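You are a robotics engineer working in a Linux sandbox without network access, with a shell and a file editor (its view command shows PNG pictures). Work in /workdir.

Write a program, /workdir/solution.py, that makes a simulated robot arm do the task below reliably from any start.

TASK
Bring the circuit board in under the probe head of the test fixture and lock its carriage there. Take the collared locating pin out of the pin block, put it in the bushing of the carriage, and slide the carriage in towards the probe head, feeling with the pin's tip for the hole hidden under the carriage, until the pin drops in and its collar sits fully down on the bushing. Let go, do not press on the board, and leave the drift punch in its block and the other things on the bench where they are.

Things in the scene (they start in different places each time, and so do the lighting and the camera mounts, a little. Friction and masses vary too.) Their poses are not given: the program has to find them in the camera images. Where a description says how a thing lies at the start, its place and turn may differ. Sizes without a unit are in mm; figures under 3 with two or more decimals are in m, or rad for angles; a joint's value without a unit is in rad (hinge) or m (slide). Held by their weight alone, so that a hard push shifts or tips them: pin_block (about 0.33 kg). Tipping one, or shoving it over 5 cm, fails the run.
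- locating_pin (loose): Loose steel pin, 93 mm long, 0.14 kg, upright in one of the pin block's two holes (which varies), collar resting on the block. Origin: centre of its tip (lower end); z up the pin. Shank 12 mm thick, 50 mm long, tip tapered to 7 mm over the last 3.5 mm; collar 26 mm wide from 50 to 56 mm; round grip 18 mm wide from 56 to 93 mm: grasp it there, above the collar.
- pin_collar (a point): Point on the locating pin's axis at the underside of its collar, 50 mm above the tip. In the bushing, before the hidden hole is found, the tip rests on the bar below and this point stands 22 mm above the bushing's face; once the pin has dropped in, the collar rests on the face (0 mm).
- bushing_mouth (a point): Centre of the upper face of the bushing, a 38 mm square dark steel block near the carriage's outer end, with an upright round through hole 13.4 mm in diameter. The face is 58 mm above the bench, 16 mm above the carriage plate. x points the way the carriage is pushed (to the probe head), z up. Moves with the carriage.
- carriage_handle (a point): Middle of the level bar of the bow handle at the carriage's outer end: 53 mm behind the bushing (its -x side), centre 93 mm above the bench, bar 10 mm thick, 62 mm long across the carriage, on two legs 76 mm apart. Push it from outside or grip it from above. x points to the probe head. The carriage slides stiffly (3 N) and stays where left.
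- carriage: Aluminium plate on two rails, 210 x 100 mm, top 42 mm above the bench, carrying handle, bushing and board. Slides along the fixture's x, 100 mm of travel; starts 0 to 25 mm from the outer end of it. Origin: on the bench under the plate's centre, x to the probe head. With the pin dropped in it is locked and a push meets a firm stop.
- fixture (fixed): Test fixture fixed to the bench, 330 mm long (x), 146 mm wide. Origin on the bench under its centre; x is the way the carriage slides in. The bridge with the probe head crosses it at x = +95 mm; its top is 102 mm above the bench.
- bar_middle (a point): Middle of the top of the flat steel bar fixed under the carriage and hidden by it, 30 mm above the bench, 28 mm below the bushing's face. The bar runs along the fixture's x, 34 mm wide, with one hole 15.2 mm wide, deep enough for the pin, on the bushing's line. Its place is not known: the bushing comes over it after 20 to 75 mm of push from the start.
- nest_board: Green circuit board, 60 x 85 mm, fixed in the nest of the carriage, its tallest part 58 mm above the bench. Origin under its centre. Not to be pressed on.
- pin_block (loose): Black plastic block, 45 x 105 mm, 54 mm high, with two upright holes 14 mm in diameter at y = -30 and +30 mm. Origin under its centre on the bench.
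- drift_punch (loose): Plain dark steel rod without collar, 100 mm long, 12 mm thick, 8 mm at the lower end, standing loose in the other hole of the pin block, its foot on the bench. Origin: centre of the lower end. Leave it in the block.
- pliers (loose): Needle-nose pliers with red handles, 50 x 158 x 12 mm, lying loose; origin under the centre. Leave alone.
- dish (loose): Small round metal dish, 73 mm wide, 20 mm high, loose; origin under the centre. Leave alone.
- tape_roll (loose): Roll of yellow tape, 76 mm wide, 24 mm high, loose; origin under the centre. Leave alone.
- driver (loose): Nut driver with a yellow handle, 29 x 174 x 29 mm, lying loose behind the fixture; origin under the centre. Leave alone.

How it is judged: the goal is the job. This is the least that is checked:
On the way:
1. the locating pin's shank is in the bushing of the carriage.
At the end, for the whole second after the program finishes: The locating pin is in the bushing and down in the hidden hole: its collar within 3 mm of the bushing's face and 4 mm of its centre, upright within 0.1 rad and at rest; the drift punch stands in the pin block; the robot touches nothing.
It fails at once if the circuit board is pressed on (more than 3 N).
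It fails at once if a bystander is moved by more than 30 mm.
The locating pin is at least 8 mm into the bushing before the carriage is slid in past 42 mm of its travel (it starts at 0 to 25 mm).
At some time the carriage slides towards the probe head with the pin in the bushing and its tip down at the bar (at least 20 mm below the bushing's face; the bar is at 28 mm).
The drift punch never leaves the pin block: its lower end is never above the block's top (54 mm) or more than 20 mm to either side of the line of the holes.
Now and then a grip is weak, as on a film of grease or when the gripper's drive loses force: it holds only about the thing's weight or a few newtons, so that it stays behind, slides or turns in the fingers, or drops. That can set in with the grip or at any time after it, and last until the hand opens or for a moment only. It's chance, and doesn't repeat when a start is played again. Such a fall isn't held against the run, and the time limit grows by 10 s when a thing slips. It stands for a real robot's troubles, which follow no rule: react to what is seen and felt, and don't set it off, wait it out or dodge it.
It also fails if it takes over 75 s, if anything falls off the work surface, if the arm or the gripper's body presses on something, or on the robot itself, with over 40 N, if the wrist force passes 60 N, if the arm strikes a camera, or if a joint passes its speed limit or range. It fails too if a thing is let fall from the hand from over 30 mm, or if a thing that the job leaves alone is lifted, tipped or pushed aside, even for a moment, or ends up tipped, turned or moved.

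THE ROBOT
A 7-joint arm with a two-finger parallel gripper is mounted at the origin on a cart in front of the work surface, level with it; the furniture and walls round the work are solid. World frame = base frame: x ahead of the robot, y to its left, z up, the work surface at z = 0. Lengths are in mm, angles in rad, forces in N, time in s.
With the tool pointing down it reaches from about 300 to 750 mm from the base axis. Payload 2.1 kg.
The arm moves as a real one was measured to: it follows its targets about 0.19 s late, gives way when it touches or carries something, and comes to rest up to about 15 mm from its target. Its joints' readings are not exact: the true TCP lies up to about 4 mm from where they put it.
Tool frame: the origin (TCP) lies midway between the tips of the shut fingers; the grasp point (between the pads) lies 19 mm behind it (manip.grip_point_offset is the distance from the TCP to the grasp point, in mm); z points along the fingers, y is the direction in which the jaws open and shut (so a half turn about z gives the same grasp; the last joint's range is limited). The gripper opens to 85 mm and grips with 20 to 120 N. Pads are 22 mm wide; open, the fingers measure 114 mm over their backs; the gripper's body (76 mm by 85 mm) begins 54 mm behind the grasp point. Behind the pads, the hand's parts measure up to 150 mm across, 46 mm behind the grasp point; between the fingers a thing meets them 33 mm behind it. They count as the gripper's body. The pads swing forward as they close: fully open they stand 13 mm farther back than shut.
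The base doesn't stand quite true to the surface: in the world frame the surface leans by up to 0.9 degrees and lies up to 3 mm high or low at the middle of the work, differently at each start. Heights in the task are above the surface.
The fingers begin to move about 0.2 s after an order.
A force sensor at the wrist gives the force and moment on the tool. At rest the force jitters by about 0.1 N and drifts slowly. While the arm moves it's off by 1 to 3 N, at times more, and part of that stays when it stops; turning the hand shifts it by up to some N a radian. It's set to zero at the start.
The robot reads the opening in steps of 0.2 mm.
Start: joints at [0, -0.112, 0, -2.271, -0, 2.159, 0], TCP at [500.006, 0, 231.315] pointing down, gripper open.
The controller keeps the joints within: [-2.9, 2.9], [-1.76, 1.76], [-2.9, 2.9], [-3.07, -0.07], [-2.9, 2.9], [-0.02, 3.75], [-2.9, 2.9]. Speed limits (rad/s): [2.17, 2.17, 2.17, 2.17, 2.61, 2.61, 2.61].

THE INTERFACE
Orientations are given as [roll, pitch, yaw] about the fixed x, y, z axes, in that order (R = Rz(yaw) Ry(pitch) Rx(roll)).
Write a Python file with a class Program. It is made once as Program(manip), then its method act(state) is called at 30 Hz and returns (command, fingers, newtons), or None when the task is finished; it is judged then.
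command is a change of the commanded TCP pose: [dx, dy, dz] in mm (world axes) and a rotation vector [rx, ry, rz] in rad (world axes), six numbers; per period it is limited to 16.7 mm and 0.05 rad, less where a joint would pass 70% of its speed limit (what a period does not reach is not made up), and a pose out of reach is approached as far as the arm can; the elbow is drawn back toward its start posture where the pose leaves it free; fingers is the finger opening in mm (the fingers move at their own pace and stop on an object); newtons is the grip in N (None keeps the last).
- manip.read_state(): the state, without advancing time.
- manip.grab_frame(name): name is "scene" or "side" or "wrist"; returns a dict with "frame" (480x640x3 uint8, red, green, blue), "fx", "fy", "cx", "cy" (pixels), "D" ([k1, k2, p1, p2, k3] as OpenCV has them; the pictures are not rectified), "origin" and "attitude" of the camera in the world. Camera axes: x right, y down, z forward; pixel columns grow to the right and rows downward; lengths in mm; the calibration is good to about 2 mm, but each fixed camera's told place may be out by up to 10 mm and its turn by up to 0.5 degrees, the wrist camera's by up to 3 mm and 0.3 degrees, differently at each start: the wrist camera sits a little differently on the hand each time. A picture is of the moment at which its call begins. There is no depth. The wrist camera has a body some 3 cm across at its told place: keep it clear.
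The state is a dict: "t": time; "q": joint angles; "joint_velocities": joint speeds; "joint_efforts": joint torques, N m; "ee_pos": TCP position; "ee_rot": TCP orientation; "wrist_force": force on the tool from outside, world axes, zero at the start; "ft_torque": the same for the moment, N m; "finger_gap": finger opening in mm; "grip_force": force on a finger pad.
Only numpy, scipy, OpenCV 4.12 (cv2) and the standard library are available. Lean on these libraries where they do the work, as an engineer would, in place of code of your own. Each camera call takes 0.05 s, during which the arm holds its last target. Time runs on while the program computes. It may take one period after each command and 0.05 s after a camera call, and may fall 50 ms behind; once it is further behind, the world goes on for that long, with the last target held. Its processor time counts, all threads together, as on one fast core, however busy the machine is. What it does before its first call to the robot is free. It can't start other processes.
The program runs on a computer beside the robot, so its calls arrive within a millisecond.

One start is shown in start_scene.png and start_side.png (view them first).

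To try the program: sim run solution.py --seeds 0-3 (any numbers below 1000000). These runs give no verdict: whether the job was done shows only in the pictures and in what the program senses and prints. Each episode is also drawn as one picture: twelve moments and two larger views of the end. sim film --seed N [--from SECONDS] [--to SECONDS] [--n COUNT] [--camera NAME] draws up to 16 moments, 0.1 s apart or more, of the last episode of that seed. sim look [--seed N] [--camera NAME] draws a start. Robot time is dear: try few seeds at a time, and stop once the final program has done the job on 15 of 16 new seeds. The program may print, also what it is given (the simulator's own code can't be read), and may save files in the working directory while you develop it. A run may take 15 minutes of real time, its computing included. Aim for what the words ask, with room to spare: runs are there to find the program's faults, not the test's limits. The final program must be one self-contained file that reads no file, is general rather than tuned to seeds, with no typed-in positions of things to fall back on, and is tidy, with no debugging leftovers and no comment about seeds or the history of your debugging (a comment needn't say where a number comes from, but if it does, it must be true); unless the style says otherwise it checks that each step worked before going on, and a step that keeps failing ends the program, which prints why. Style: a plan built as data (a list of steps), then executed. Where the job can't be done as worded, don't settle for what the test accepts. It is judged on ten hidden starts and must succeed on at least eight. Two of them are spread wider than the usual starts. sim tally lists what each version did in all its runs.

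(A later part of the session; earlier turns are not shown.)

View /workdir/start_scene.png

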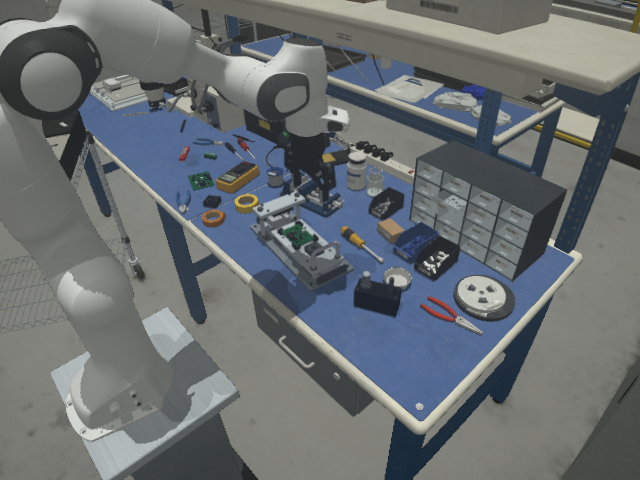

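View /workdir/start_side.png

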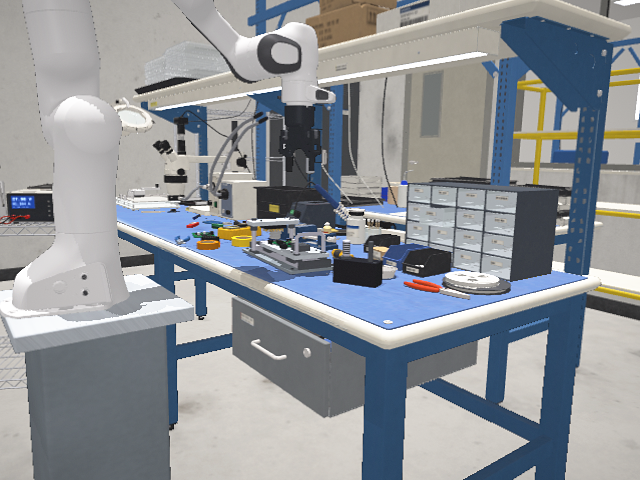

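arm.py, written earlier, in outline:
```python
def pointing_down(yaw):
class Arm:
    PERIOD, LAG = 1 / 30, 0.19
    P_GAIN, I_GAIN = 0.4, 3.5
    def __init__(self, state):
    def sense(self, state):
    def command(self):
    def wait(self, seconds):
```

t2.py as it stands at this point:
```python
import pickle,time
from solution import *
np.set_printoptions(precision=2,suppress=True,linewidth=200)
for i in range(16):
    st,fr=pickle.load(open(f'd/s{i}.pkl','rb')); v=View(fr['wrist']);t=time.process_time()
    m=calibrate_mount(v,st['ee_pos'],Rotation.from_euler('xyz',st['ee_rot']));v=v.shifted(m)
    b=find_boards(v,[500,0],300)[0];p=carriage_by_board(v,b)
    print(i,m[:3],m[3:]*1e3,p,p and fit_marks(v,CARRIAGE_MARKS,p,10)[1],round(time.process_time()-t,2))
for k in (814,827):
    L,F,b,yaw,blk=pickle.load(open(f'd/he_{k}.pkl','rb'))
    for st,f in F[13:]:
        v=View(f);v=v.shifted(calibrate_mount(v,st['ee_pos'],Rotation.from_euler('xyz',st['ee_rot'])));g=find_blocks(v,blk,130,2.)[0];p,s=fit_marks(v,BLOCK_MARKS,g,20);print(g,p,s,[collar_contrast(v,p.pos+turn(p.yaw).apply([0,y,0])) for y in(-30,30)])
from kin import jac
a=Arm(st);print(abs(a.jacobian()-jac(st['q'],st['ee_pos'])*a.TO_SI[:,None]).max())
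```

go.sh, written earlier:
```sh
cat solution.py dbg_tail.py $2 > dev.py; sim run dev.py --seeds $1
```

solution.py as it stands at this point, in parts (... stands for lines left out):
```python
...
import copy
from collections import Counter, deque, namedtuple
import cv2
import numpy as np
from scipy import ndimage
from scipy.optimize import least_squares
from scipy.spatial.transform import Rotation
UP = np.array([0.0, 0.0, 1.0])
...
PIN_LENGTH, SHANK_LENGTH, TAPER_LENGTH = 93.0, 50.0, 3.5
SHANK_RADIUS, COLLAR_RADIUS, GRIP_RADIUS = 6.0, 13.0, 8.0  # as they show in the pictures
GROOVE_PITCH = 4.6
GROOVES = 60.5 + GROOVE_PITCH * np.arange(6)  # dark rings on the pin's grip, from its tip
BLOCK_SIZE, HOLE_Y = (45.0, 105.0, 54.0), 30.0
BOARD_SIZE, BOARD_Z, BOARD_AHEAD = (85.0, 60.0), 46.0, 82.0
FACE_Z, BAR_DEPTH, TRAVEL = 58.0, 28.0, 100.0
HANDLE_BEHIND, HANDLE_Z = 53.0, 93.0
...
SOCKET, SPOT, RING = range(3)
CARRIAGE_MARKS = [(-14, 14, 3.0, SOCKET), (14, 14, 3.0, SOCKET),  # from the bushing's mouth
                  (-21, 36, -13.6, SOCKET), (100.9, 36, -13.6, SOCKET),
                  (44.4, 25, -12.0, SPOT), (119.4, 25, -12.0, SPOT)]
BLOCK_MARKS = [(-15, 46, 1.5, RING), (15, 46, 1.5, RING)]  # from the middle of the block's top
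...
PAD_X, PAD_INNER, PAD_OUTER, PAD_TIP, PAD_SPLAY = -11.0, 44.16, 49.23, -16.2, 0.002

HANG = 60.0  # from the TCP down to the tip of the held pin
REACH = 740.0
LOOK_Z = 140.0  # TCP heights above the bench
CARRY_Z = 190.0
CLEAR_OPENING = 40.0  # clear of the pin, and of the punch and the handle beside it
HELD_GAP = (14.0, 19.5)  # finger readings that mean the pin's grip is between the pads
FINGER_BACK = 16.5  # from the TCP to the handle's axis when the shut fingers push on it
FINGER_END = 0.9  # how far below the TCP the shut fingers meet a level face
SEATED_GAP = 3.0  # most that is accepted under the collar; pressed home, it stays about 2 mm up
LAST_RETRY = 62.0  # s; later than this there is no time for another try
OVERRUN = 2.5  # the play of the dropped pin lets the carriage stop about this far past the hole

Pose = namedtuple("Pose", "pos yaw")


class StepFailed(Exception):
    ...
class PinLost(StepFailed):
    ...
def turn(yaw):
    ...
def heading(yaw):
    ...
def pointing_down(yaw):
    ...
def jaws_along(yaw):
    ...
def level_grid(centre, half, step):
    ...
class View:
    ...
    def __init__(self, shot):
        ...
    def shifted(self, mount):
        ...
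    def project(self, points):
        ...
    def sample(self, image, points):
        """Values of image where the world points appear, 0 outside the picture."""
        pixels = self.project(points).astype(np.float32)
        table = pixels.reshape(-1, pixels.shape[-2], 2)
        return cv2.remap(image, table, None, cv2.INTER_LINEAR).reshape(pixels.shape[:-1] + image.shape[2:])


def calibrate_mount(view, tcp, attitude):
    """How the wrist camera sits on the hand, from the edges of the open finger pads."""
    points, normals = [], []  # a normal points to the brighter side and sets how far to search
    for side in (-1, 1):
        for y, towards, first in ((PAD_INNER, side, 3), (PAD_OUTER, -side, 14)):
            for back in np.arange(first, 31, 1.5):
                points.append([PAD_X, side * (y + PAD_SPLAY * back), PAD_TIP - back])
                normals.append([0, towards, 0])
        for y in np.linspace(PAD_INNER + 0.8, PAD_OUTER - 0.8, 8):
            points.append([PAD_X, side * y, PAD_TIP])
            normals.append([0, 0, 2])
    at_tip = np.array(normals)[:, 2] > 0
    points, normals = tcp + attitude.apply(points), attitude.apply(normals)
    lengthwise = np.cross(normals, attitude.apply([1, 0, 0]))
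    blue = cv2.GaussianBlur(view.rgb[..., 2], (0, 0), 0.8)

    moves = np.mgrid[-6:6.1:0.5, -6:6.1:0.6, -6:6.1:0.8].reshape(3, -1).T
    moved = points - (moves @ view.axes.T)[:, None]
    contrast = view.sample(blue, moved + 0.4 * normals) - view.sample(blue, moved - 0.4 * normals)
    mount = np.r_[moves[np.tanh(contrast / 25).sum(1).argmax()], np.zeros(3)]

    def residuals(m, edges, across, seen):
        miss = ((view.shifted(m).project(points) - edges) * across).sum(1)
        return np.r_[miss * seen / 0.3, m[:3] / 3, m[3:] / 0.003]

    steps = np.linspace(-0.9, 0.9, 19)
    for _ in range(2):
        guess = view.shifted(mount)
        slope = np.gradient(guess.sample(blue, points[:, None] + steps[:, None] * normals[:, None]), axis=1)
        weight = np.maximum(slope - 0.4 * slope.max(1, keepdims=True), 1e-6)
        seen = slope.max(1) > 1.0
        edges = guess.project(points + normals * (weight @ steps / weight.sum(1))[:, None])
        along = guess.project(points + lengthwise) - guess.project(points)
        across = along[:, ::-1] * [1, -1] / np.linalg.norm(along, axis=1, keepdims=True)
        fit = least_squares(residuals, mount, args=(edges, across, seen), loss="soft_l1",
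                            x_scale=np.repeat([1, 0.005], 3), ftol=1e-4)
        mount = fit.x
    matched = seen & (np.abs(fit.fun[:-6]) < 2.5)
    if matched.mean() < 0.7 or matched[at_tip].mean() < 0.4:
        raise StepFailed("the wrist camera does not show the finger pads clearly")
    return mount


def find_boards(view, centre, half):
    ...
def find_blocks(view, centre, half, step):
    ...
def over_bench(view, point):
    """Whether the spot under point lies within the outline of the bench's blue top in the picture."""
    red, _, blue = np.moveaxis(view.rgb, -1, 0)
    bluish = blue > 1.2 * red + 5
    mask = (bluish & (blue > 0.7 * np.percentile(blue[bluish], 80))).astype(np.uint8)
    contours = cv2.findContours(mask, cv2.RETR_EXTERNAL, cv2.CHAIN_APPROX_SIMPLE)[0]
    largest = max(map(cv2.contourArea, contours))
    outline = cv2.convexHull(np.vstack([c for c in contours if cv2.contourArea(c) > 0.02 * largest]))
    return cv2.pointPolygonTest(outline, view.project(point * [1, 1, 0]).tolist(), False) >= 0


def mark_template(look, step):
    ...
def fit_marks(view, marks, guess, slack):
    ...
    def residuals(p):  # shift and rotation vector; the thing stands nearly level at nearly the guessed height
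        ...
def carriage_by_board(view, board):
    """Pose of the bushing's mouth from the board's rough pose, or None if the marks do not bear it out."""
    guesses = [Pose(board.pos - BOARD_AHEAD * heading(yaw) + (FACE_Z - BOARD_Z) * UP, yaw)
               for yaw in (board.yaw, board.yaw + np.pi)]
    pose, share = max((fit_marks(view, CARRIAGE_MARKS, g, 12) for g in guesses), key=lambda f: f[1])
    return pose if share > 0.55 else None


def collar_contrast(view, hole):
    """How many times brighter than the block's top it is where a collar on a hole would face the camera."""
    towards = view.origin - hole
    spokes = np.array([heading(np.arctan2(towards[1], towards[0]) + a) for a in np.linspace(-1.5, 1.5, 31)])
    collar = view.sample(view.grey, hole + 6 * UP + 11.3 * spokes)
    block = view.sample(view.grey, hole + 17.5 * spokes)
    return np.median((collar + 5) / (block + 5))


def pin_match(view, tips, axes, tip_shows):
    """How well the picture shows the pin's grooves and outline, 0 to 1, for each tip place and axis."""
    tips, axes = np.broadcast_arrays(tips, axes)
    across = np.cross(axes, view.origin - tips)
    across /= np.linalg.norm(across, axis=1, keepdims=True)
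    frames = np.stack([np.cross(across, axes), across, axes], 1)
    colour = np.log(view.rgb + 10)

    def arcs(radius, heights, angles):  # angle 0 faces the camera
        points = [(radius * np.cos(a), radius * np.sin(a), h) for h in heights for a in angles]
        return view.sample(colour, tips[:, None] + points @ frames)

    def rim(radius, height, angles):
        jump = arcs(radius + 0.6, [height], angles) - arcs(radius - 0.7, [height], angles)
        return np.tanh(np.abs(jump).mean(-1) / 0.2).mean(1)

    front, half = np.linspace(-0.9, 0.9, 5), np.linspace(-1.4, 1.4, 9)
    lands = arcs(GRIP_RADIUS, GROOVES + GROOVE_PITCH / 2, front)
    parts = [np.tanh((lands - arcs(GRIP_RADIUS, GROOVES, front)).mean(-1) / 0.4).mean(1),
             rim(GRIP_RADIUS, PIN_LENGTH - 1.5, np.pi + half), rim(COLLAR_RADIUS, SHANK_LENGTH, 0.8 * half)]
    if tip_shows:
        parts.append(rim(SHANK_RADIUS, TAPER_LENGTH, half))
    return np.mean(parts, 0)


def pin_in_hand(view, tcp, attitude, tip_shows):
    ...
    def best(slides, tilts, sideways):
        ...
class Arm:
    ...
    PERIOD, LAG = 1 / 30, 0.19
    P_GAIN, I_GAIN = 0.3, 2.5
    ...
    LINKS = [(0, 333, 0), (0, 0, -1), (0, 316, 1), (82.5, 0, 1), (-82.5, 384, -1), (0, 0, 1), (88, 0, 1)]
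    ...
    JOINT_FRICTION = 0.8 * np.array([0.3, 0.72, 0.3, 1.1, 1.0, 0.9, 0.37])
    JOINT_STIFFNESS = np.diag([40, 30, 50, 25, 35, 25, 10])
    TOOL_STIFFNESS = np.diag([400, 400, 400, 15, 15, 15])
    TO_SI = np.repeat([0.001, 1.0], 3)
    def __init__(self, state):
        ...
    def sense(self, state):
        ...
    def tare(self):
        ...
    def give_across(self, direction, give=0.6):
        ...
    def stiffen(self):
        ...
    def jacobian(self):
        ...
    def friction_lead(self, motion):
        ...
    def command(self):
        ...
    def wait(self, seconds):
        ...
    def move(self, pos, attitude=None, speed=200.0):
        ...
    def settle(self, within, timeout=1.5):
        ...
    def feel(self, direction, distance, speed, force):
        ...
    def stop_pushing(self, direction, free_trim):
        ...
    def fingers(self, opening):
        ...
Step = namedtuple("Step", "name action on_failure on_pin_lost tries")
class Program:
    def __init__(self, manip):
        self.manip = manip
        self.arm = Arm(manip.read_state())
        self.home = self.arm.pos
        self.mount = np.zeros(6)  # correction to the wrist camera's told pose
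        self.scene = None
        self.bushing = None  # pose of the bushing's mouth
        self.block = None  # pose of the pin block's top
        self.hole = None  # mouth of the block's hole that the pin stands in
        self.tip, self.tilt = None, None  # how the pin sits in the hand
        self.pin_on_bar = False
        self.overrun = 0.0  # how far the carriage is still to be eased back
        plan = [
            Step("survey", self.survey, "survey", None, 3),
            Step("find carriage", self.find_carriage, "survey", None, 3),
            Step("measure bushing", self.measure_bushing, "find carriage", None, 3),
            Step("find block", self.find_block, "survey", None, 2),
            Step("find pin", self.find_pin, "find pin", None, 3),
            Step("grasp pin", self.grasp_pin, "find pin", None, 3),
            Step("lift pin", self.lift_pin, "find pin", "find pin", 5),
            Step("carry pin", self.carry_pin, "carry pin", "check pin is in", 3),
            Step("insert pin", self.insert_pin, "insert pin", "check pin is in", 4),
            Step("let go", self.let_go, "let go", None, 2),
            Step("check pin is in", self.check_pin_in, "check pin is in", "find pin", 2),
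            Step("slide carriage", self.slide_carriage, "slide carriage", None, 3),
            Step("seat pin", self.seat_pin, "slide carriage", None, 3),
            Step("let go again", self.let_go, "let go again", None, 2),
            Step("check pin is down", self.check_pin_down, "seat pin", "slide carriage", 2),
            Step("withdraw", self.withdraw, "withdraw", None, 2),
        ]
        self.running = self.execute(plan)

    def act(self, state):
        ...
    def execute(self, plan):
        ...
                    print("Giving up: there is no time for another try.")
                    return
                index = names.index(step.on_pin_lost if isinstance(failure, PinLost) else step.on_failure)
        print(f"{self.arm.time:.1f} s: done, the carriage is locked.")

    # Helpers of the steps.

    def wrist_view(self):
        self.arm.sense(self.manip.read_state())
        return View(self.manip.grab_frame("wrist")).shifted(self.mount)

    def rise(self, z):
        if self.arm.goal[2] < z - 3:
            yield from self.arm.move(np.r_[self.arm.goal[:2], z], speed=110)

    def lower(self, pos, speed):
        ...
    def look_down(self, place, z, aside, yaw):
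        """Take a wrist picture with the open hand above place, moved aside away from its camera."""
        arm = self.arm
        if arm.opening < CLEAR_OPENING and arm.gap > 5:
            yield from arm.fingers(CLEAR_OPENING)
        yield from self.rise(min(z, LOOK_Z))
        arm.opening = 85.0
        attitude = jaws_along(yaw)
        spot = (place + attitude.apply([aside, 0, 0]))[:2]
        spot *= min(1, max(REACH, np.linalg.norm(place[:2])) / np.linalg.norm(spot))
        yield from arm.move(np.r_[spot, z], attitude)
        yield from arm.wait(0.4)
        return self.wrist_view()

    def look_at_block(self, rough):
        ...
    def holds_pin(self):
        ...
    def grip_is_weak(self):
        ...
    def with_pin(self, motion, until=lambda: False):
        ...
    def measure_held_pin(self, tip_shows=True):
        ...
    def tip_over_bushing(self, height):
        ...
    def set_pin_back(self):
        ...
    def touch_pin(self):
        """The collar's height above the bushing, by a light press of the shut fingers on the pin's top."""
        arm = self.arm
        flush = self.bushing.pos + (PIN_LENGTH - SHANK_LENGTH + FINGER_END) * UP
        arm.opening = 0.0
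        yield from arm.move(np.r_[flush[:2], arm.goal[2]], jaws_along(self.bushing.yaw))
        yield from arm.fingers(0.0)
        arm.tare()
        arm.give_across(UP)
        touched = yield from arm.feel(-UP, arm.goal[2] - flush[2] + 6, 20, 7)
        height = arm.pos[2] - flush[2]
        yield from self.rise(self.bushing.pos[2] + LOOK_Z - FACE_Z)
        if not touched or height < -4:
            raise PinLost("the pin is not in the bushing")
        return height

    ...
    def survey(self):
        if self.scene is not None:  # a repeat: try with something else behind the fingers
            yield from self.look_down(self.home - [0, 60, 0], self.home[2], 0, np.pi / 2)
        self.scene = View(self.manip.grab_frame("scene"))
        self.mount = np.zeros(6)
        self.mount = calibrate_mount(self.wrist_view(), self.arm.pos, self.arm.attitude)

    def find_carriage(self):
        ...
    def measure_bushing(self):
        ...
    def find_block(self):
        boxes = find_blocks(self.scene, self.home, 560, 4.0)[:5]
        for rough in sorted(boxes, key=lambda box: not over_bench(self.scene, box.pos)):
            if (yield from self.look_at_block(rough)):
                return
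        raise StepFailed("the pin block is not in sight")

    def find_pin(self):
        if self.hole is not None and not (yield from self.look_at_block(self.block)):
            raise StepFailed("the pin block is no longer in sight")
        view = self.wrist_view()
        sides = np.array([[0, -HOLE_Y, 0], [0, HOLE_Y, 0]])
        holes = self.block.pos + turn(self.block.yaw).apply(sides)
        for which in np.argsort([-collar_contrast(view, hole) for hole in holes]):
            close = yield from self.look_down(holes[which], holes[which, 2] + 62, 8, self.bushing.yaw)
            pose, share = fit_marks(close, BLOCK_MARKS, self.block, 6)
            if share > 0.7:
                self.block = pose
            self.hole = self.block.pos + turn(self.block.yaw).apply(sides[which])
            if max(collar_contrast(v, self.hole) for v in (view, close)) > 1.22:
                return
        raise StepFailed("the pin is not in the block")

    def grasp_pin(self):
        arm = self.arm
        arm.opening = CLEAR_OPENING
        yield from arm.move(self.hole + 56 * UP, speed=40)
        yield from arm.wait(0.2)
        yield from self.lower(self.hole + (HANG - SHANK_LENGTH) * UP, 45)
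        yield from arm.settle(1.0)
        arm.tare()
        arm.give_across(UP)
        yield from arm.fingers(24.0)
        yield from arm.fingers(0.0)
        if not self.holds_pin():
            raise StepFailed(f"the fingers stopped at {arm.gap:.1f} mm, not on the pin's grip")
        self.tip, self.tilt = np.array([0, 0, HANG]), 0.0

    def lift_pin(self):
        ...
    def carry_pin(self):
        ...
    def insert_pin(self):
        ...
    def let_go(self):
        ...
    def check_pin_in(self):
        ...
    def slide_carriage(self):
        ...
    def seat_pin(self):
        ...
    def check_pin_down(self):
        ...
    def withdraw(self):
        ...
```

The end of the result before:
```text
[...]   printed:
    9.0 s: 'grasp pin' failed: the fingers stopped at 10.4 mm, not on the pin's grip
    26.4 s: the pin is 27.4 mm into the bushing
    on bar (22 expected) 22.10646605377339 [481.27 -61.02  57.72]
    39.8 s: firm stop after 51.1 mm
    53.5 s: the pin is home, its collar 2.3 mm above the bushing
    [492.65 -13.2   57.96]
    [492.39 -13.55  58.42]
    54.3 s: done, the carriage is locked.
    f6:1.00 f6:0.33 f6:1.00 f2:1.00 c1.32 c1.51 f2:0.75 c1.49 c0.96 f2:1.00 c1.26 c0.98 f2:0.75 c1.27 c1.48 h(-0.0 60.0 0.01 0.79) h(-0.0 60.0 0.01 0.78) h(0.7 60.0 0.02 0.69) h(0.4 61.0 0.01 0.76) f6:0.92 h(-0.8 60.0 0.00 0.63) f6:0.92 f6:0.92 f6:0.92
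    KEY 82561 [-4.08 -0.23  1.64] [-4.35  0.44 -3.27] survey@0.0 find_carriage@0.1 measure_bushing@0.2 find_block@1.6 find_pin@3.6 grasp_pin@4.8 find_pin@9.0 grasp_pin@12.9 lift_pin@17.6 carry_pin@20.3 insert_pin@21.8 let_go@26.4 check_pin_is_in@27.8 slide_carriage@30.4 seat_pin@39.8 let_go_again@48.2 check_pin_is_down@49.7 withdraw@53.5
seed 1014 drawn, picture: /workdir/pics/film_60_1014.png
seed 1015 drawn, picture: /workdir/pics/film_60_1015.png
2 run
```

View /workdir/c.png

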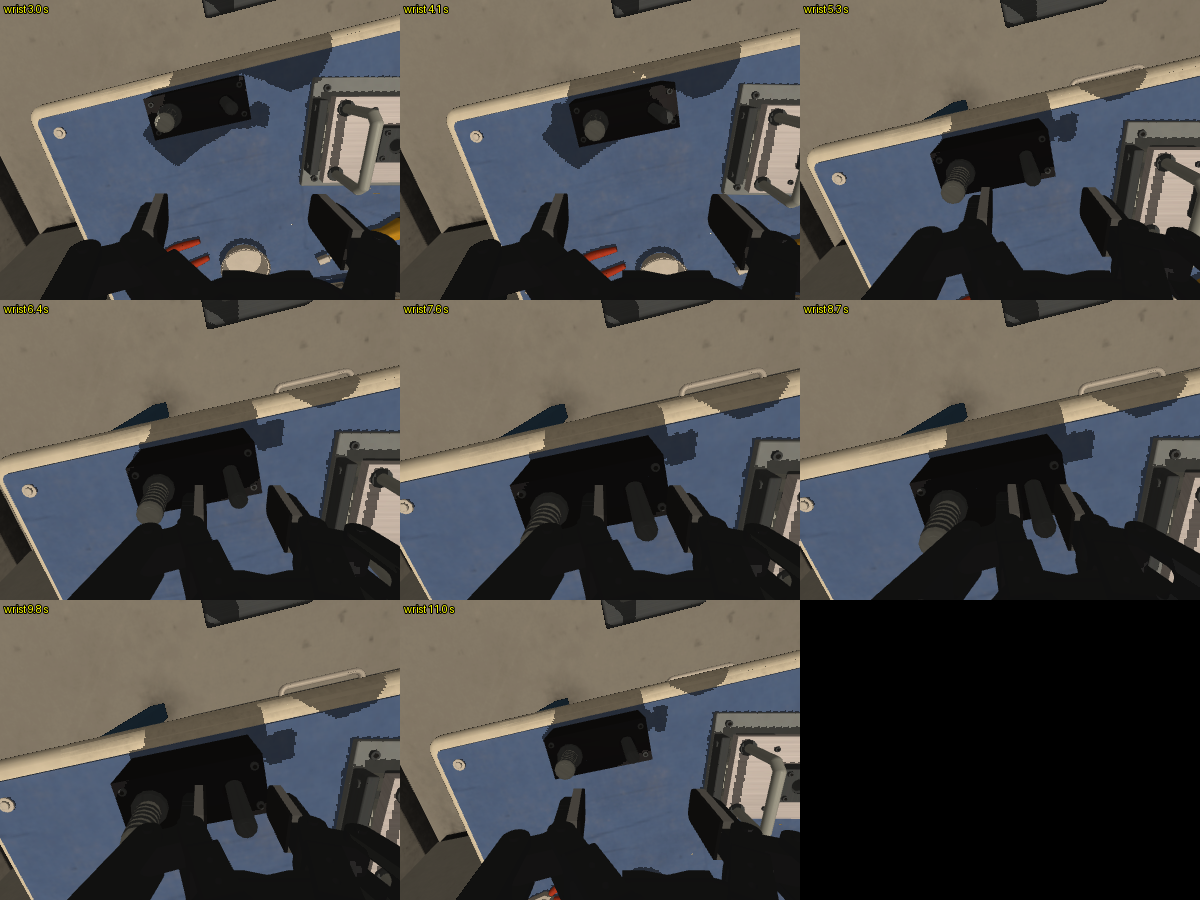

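```bash
cd /workdir; cat > t10.py <<'E'
import pickle,glob
from solution import *
np.set_printoptions(precision=1,suppress=True,linewidth=200)
for f in sorted(glob.glob('d/r*.pkl')):
    L,F,M,m=pickle.load(open(f,'rb'));R=[]
    for n,s,fr in F:
        if n=='wrist' and s['finger_gap']>84.5:
            try:R.append(calibrate_mount(View(fr),s['ee_pos'],Rotation.from_euler('xyz',s['ee_rot']))*np.repeat([1,1e3],3))
            except StepFailed:R.append(np.full(6,np.nan))
    R=np.array(R);md=np.nanmedian(R,0);print(f,md,'first',R[0]-md,'max',np.nanmax(abs(R-md),0),np.isnan(R[:,0]).sum(),len(R))
E
python3 t10.py; cp solution.py v13.py; python3 - <<'E'
s=open('solution.py').read()
def rep(a,b):
    global s
    assert a in s,a
    s=s.replace(a,b)
rep('''        seen = slope.max(1) > 1.0
''','''        beyond = guess.sample(view.rgb, points + np.array([1.0, 2.0])[:, None, None] * normals)
        seen = (slope.max(1) > 1.0) & (~at_tip | is_blue(beyond).all(0))  # a tip is only clear against the bench
''')
rep('''def calibrate_mount(''','''def is_blue(rgb):
    return rgb[..., 2] > 1.2 * rgb[..., 0] + 5


def calibrate_mount(''')
rep('''    red, _, blue = np.moveaxis(view.rgb, -1, 0)
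    bluish = blue > 1.2 * red + 5
''','''    blue, bluish = view.rgb[..., 2], is_blue(view.rgb)
''')
a=s.index('def collar_contrast');b=s.index('def pin_match')
s=s[:a]+'''def top_brightness(view, hole):
    """Brightness where the top of a pin standing in a hole of the block would be; the punch is darker."""
    return np.median(view.sample(view.rgb[..., 0], level_grid(hole + (PIN_LENGTH - SHANK_LENGTH) * UP, 6, 1.0)))


def groove_contrast(view, hole):
    """How strongly the thing in a hole of the block is striped at the pitch of the pin's grooves."""
    towards = view.origin - hole
    spokes = np.array([heading(np.arctan2(towards[1], towards[0]) + a) for a in np.linspace(-0.6, 0.6, 9)])
    heights = np.linspace(GROOVES[0], GROOVES[-1], 41)
    points = hole + GRIP_RADIUS * spokes[:, None] + np.outer(heights - SHANK_LENGTH, UP)
    slope = np.clip(np.diff(np.log(view.sample(view.grey, points) + 10)), -0.08, 0.08) / 0.08
    return np.median(np.abs((slope * np.exp(2j * np.pi * heights[1:] / GROOVE_PITCH)).mean(1)))


'''+s[b:]
rep('-collar_contrast(view, hole)','-top_brightness(view, hole)')
rep('max(collar_contrast(v, self.hole) for v in (view, close)) > 1.22','groove_contrast(close, self.hole) > 0.22')
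rep('''        yield from arm.fingers(24.0)
        yield from arm.fingers(0.0)
        if not self.holds_pin():
            raise StepFailed(f"the fingers stopped at {arm.gap:.1f} mm, not on the pin's grip")
''','''        yield from arm.fingers(HELD_GAP[0] - 0.7)  # wider than the punch, so that only the pin is pinched
        if not self.holds_pin():
            raise StepFailed(f"the fingers stopped at {arm.gap:.1f} mm, not on the pin's grip")
        yield from arm.fingers(0.0)
''')
rep('HELD_GAP = (14.0,','HELD_GAP = (14.5,')
rep("self.home - [0, 60, 0], self.home[2]","self.arm.goal - [0, 70, 0], self.home[2]")
open('solution.py','w').write(s)
E
sed -i s/collar_contrast/groove_contrast/g dbg_tail.py; echo; python3 t10.py
cat > t11.py <<'E'
import pickle,glob
from solution import *
for f in sorted(glob.glob('d/r*.pkl')):
    L,F,M,m=pickle.load(open(f,'rb'));tg=[t for t,n in M if n=='grasp pin'][-1];tb=[t for t,n in M if n=='find pin'][0];o=[]
    for n,s,fr in F:
      if tb-.08<s['t']<tg+.1 and s['finger_gap']>80:
        v=View(fr).shifted(m)
        for g in find_blocks(v,s['ee_pos'],130,2.)[:3]:
            p,sh=fit_marks(v,BLOCK_MARKS,g,20)
            if sh>.7:
                H=p.pos+turn(p.yaw).apply([[0,-30,0],[0,30,0]])
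                o.append('top %d %d'%tuple(top_brightness(v,h) for h in H) if s['ee_pos'][2]>140 else 'GR %.2f %.2f'%tuple(groove_contrast(v,h) for h in H));break
    print(f,*o,sep=' | ')
E
python3 t11.py; sed -i '/^for k in (814/,$d' t2.py; python3 t2.py | cut -c1-50
```

```text
d/r79357.pkl [ 0.6  0.4  2.4  0.3  1.5 -1.3] first [ 0.1  0.1  0.8  0.1 -0.   0.2] max [0.2 0.1 0.8 0.3 0.5 1.7] 0 13
d/r79608.pkl [-0.6  0.2  1.2  0.3 -1.6  2.2] first [ 0.2  0.   0.6  0.  -0.1  1.3] max [0.2 0.1 0.7 0.4 0.2 1.3] 1 8
d/r80324.pkl [-2.6  2.4 -0.1 -2.4 -0.4 -2.8] first [-0.2  0.2  0.8  1.3  2.  -0.3] max [0.2 0.2 0.8 1.3 2.  1.2] 0 8
d/r80711.pkl [-1.2  1.4  2.8 -1.2 -1.6 -3.9] first [0.1 0.  0.7 0.1 0.3 0.4] max [0.1 0.1 0.7 0.2 0.3 0.4] 0 8
d/r80773.pkl [-2.1  0.2  1.7 -0.1  1.9  1.4] first [ 0.2 -0.   0.6 -0.7 -0.7  0.2] max [0.2 0.1 0.6 0.7 0.9 2.7] 1 8
d/r80812.pkl [-2.  -1.7 -0.6 -0.6 -1.8 -2.5] first [ 0.  -0.   0.8 -1.1  0.  -1. ] max [0.2 0.2 0.8 1.4 0.5 1.8] 0 8
d/r80846.pkl [-2.7 -1.2  0.2 -2.1  1.5  0.1] first [ 0.1 -0.2  1.1 -2.3 -0.7 -0.9] max [0.1 0.2 1.1 2.3 0.7 0.9] 2 8
d/r80990.pkl [-3.  -1.4  0.7 -0.1  2.5  2.1] first [-0.   0.1  0.8  0.   0.3 -0.6] max [0.4 0.1 0.8 0.2 1.3 4.7] 0 8
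d/r81279.pkl [-2.5 -1.   0.7 -0.4  2.3  2.1] first [ 0.8  0.2 -1.5 -0.9 -1.4  8.8] max [ 1.2  0.2  1.5  1.   3.  13.2] 0 13
d/r81458.pkl [-0.1 -0.9 -1.6 -0.4  1.5  1. ] first [ 0.1 -0.2  0.9 -1.7 -0.2 -0.3] max [ 1.3  0.8  0.9  1.8  4.1 14.4] 0 9
d/r81534.pkl [-3.1 -0.4  1.7 -3.2 -1.7 -1.8] first [ 0.  -0.2  0.9 -1.6  0.  -0.2] max [0.2 1.1 4.3 2.  0.7 2.5] 1 11
d/r81914.pkl [ 0.3 -1.   0.6 -1.3 -0.2  0.6] first [ 0.   0.1  0.7  0.5  0.4 -0.1] max [0.5 0.1 0.7 0.5 1.3 5.7] 0 8
d/r82015.pkl [-3.  -0.4  1.4 -5.  -0.5 -1.6] first [-0.   0.   0.9 -0.   0.4 -0.4] max [0.2 0.1 0.9 0.5 0.6 3.4] 0 8
d/r82456.pkl [-1.9  0.8  2.5 -0.1  1.3 -1.7] first [-0.   0.   0.8 -0.4  0.7 -0.4] max [0.1 0.  0.8 0.5 0.8 0.6] 0 8
d/r82561.pkl [-4.3  0.1  0.7 -1.6  1.3 -3.7] first [ 0.2 -0.3  0.9 -2.7 -0.9  0.4] max [0.3 0.3 0.9 2.7 0.9 3. ] 1 10
d/r82751.pkl [-2.2 -1.7 -1.2 -0.6 -3.1 -2.4] first [ 0.   0.   0.9 -0.3  0.  -0.5] max [0.1 0.1 0.9 0.3 0.3 1.2] 1 10
d/r83240.pkl [-1.1 -1.7  1.6 -1.  -1.7 -1.4] first [ 0.2 -0.1  0.7 -1.1 -0.5  0.7] max [ 1.4  0.1  2.1  1.1  4.2 14.6] 0 11
d/r83397.pkl [-0.6 -0.6  0.9 -1.  -1.7 -3.7] first [ 0.1  0.   0.7 -0.1 -0.   0.3] max [0.1 0.1 0.7 0.2 0.3 0.7] 0 8
d/r84440.pkl [-2.8 -0.2  2.4  0.4  1.   1. ] first [ 0.1 -0.1  0.8 -1.   0.   0. ] max [0.2 0.1 0.8 1.  0.4 2. ] 0 8
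d/r84666.pkl [-1.8  1.4 -1.5 -1.7  0.4  2.6] first [ 0.6  0.1 -0.2  0.1 -1.5  6.5] max [0.6 0.7 2.4 0.2 1.6 6.7] 1 11

d/r79357.pkl [ 0.6  0.4  2.4  0.4  1.5 -1.2] first [0.  0.1 0.8 0.1 0.  0.2] max [0.1 0.1 0.8 0.3 0.5 1.7] 2 13
d/r79608.pkl [-0.6  0.2  1.2  0.3 -1.5  2.1] first [0.1 0.  0.8 0.  0.  0.1] max [0.1 0.1 0.8 0.2 0.2 0.2] 1 8
d/r80324.pkl [-2.5  2.4 -0.1 -2.2 -0.4 -2.2] first [0.  0.2 0.3 1.5 1.4 1.8] max [0.1 0.2 0.3 1.5 1.5 1.8] 2 8
d/r80711.pkl [-1.   1.3  2.9 -1.2 -2.2 -1.2] first [ 0.1 -0.   0.7  0.3 -0.2  0.5] max [0.2 0.2 0.7 0.5 0.6 2.9] 1 8
d/r80773.pkl [-2.1  0.2  1.8 -0.1  1.9  1.3] first [ 0.2 -0.   0.4 -0.8 -0.8  0.7] max [0.2 0.1 0.4 0.9 0.8 2. ] 2 8
d/r80812.pkl [-2.  -1.8 -0.6 -0.6 -1.9 -3.5] first [ 0.   0.   0.8 -1.1  0.1  0. ] max [0.3 0.1 0.8 1.4 0.7 2.8] 1 8
d/r80846.pkl [-2.7 -1.2  0.2 -2.2  1.5  0.1] first [ 0.1 -0.2  1.1 -2.2 -0.7 -1. ] max [0.1 0.3 1.1 2.2 0.7 1. ] 3 8
d/r80990.pkl [-3.  -1.4  0.7 -0.1  2.3  2.8] first [-0.   0.1  0.8  0.   0.4 -1.3] max [0.1 0.1 0.8 0.1 0.7 1.4] 1 8
d/r81279.pkl [-2.5 -1.1  0.7 -0.4  2.3  2.2] first [ 0.7  0.3 -1.6 -0.9 -1.3  8.7] max [0.9 0.3 1.6 1.1 2.3 9.8] 2 13
d/r81458.pkl [-0.1 -0.9 -1.6 -0.4  1.5  1. ] first [ 0.1 -0.1  0.9 -1.7 -0.2 -0.3] max [ 1.3  0.9  0.9  1.8  4.1 14.4] 0 9
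d/r81534.pkl [-3.1 -0.4  1.6 -3.8 -1.7 -1.8] first [ 0.  -0.2  1.  -1.   0.  -0.2] max [0.2 1.1 4.3 1.3 0.5 2.6] 3 11
d/r81914.pkl [ 0.3 -1.   0.6 -1.4 -0.2  0.6] first [ 0.   0.1  0.7  0.6  0.4 -0. ] max [0.1 0.1 0.7 0.6 0.4 0.7] 0 8
d/r82015.pkl [-2.9 -0.4  1.4 -5.1 -0.4 -1.4] first [-0.   0.1  0.8  0.1  0.3 -0.6] max [0.2 0.1 0.8 0.5 0.6 2.5] 3 8
d/r82456.pkl [-1.8  0.8  2.5 -0.3  1.2 -1.4] first [-0.   0.   0.8 -0.2  0.8 -0.7] max [0.2 0.1 0.8 0.3 0.9 2.3] 2 8
d/r82561.pkl [-4.3  0.1  0.7 -1.7  1.3 -3.7] first [ 0.5 -0.3  0.4 -2.7 -1.4  3.8] max [0.5 0.3 0.4 2.7 1.4 3.9] 1 10
d/r82751.pkl [-2.2 -1.7 -1.2 -0.7 -3.2 -2.1] first [ 0.3  0.   0.4 -0.2 -0.3  2.3] max [0.3 0.1 0.4 0.4 0.3 2.3] 2 10
d/r83240.pkl [-0.9 -1.7  1.3 -1.  -1.9  0.5] first [ 0.1 -0.1  1.  -1.1 -0.3 -1.1] max [0.2 0.1 1.  1.1 0.5 2.1] 0 11
d/r83397.pkl [-0.6 -0.6  0.9 -1.  -1.7 -3.6] first [ 0.1  0.   0.7 -0.1 -0.   0.2] max [0.2 0.2 0.7 0.2 0.6 2.3] 0 8
d/r84440.pkl [-2.8 -0.2  2.4  0.4  1.   1.1] first [ 0.9 -0.1 -0.6 -1.1 -2.4 10. ] max [ 0.9  0.1  0.6  1.1  2.4 10.1] 1 8
d/r84666.pkl [-1.7  1.3 -1.5 -1.7  0.3  3.1] first [ 0.   0.1  0.7 -0.   0.1 -0.4] max [0.1 0.7 2.4 0.4 0.3 0.5] 1 11
d/r79357.pkl | top 93 144 | top 94 144 | top 90 206 | top 91 145 | top 91 145
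d/r79608.pkl | top 180 42 | top 179 42 | GR 0.47 0.02
d/r80324.pkl | top 51 131 | top 50 131 | GR 0.03 0.49
d/r80711.pkl | top 51 125 | top 50 125 | GR 0.03 0.44
d/r80773.pkl | GR 0.46 0.01
d/r80812.pkl | top 56 196 | top 56 196 | GR 0.02 0.51
d/r80846.pkl | top 82 195 | top 81 196 | GR 0.01 0.40
d/r80990.pkl | top 59 120 | top 59 120 | GR 0.03 0.50
d/r81279.pkl | top 64 147 | top 64 146 | GR 0.01 0.42 | top 52 147 | top 50 147 | GR 0.02 0.41 | top 48 147 | top 47 147 | GR 0.01 0.43
d/r81458.pkl | top 208 91 | top 208 92 | GR 0.40 0.02
d/r81534.pkl | top 78 131 | top 78 122 | GR 0.02 0.48 | top 79 146 | top 78 145 | GR 0.02 0.49
d/r81914.pkl | top 121 66 | top 121 66 | GR 0.39 0.02
d/r82015.pkl | top 139 58 | top 139 58 | GR 0.38 0.02
d/r82456.pkl | top 78 147 | top 78 147 | GR 0.02 0.48
d/r82561.pkl | top 117 87 | top 117 88 | GR 0.55 0.02 | top 113 58 | top 113 58 | GR 0.48 0.01
d/r82751.pkl | top 86 213 | top 86 212 | GR 0.02 0.50
d/r83240.pkl | top 69 107 | top 70 107
d/r83397.pkl | top 66 186 | top 67 187
d/r84440.pkl | top 57 151 | top 58 151 | GR 0.02 0.50
d/r84666.pkl | top 67 134 | top 65 134 | top 68 134 | top 67 131 | GR 0.04 0.40
0 [-3.02 -1.31  1.51] [-0.09  2.73  1.46] Pose(pos
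1 [ 0.29 -0.87  1.31] [-0.77  0.16  0.52] Pose(pos
2 [-1.96 -1.75  0.2 ] [-1.67 -1.81 -3.52] Pose(pos
3 [-1.89  0.17  2.24] [-0.94  1.22  1.84] Pose(pos
4 [-1.68  1.41 -0.79] [-1.72  0.4   2.65] Pose(pos
5 [-2.51  2.65  0.21] [-0.72  0.98 -0.41] Pose(pos
6 [-1.88 -0.3   1.79] [-0.7  -1.44 11.11] Pose(pos
7 [-0.57  0.16  2.02] [ 0.27 -1.54  2.25] Pose(pos
8 [-0.52 -0.53  1.6 ] [-0.96 -1.78 -3.25] Pose(pos
9 [-2.93 -0.39  2.19] [-5.42 -0.1  -2.14] Pose(pos
10 [-0.   -1.06 -0.72] [-2.12  1.31  0.84] Pose(po
11 [-1.95 -1.66 -0.77] [-1.09 -3.53  0.27] Pose(po
12 [-1.86  0.82  3.27] [-0.59  2.01 -1.94] Pose(po
13 [-3.01 -0.56  2.57] [-4.64 -1.58 -2.03] Pose(po
14 [-2.64 -1.45  1.33] [-4.44  0.95 -0.7 ] Pose(po
15 [0.68 0.46 3.26] [ 0.12  1.61 -1.09] Pose(pos=a
```

```bash
cd /workdir; python3 - <<'E'
s=open('solution.py').read()
def rep(a,b):
    global s
    assert a in s,a
    s=s.replace(a,b)
a=s.index('        beyond = guess');b=s.index('        edges = guess.project')
s=s[:a]+'        seen = slope.max(1) > 1.0\n'+s[b:]
rep('''def is_blue(rgb):
    return rgb[..., 2] > 1.2 * rgb[..., 0] + 5


''','')
rep('''    blue, bluish = view.rgb[..., 2], is_blue(view.rgb)
''','''    red, _, blue = np.moveaxis(view.rgb, -1, 0)
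    bluish = blue > 1.2 * red + 5
''')
rep('''    if matched.mean() < 0.7 or matched[at_tip].mean() < 0.4:
        raise StepFailed("the wrist camera does not show the finger pads clearly")
    return mount
''','''    return mount if matched.mean() > 0.7 and matched[at_tip].mean() > 0.4 else None
''')
rep('from the edges of the open finger pads."""','from the edges of the open finger pads; None if unclear."""')
rep('''        self.scene = None
''','''        self.mount_estimates = []
        self.scene = None
''')
rep('''    def wrist_view(self):
        self.arm.sense(self.manip.read_state())
        return View(self.manip.grab_frame("wrist")).shifted(self.mount)
''','''    def wrist_view(self, calibrate=False):
        arm = self.arm
        arm.sense(self.manip.read_state())
        view = View(self.manip.grab_frame("wrist"))
        estimate = calibrate_mount(view, arm.pos, arm.attitude) if calibrate and arm.gap > 84.5 else None
        if estimate is not None:  # clutter behind the pads can spoil a single estimate
            self.mount_estimates.append(estimate)
            self.mount = np.median(self.mount_estimates, 0)
        return view.shifted(self.mount)
''')
rep('''        yield from arm.wait(0.4)
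        return self.wrist_view()''','''        yield from arm.wait(0.4)
        return self.wrist_view(calibrate=True)''')
rep('''        self.mount = np.zeros(6)
        self.mount = calibrate_mount(self.wrist_view(), self.arm.pos, self.arm.attitude)
''','''        self.wrist_view(calibrate=True)
''')
rep('''        if self.scene is not None:  # a repeat: try with something else behind the fingers
            yield from self.look_down(self.arm.goal - [0, 70, 0], self.home[2], 0, np.pi / 2)
''','''        if self.scene is not None:  # a repeat: look again with the arm in another place
            yield from self.look_down(self.home + [0, 70, 0], self.home[2], 0, np.pi / 2)
''')
rep('''        self.wrist_view(calibrate=True)

    def find_carriage''','''        self.wrist_view(calibrate=True)
        boxes = find_blocks(self.scene, self.home, 560, 4.0)[:5]
        self.boxes = sorted(boxes, key=lambda box: not over_bench(self.scene, box.pos))
        if not self.boxes:
            raise StepFailed("the scene camera shows nothing like the pin block")

    def find_carriage''')
rep('''        boxes = find_blocks(self.scene, self.home, 560, 4.0)[:5]
        for rough in sorted(boxes, key=lambda box: not over_bench(self.scene, box.pos)):
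''','''        for rough in self.boxes:
''')
rep('''        self.scene = None
''','''        self.scene = None
        self.boxes = []  # what may be the pin block in the scene picture, likeliest first
''')
rep('''    def grasp_pin(self):
        arm = self.arm
''','''    def grasp_pin(self):
        arm = self.arm
        if not self.mount_estimates:
            raise StepFailed("the wrist camera has not shown the finger pads clearly enough to be calibrated")
''')
rep('FINGER_END = 0.9  # how far below the TCP the shut fingers meet a level face\n','');rep(' + FINGER_END','')
open('solution.py','w').write(s)
E
awk 'length>120' solution.py; sh go.sh 1014-1015
```

```text
seed 1014: ran (48.2 s, 0.53 s of it while the program computed)
  peaks (forces smoothed over 0.04 s; joint_speed as a share of its limit): {'wrist_N': 12.48, 'joint_speed': 0.28}
  printed:
    20.5 s: the pin is 27.7 mm into the bushing
    31.0 s: firm stop after 42.3 mm
    45.4 s: the pin is home, its collar 2.0 mm above the bushing
    46.9 s: done, the carriage is locked.
    f6:1.00 f6:0.33 f6:1.00 f2:1.00 f2:0.75 c0.43 h(0.4 59.5 0.01 0.85) h(-0.4 59.5 0.00 0.80) h(-0.4 61.0 -0.01 0.78) h(-0.8 60.5 -0.01 0.78) f6:0.92 h(-0.4 61.0 -0.01 0.75) f6:0.92 f6:0.92
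    KEY 81279 [-2.51 -1.06  0.76] [-0.42  2.26  1.96] survey@0.0 find_carriage@0.1 measure_bushing@0.3 find_block@1.9 find_pin@4.8 grasp_pin@6.1 lift_pin@10.7 carry_pin@13.4 insert_pin@15.6 let_go@20.5 check_pin_is_in@21.8 slide_carriage@21.8 seat_pin@31.0 let_go_again@40.1 check_pin_is_down@41.5 withdraw@45.4
seed 1015: ran (45.58 s, 0.47 s of it while the program computed)
  peaks (forces smoothed over 0.04 s; joint_speed as a share of its limit): {'wrist_N': 12.37, 'joint_speed': 0.2}
  printed:
    18.2 s: the pin is 27.5 mm into the bushing
    29.0 s: firm stop after 51.1 mm
    42.8 s: the pin is home, its collar 2.4 mm above the bushing
    44.3 s: done, the carriage is locked.
    f6:1.00 f6:0.42 f6:1.00 f2:1.00 f2:0.75 c0.47 h(0.4 60.0 0.01 0.80) h(-0.0 59.5 0.01 0.79) h(0.4 60.0 0.01 0.71) h(-0.0 59.5 0.01 0.79) f6:0.92 h(-0.4 60.0 0.00 0.65) f6:0.92 f6:0.92
    KEY 82561 [-4.27  0.1   0.71] [-1.6   1.14 -3.42] survey@0.0 find_carriage@0.1 measure_bushing@0.3 find_block@1.7 find_pin@3.6 grasp_pin@4.8 lift_pin@9.5 carry_pin@12.2 insert_pin@13.7 let_go@18.2 check_pin_is_in@19.6 slide_carriage@19.6 seat_pin@29.0 let_go_again@37.5 check_pin_is_down@39.0 withdraw@42.8
seed 1014 drawn, picture: /workdir/pics/film_62_1014.png
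seed 1015 drawn, picture: /workdir/pics/film_62_1015.png
2 run
```

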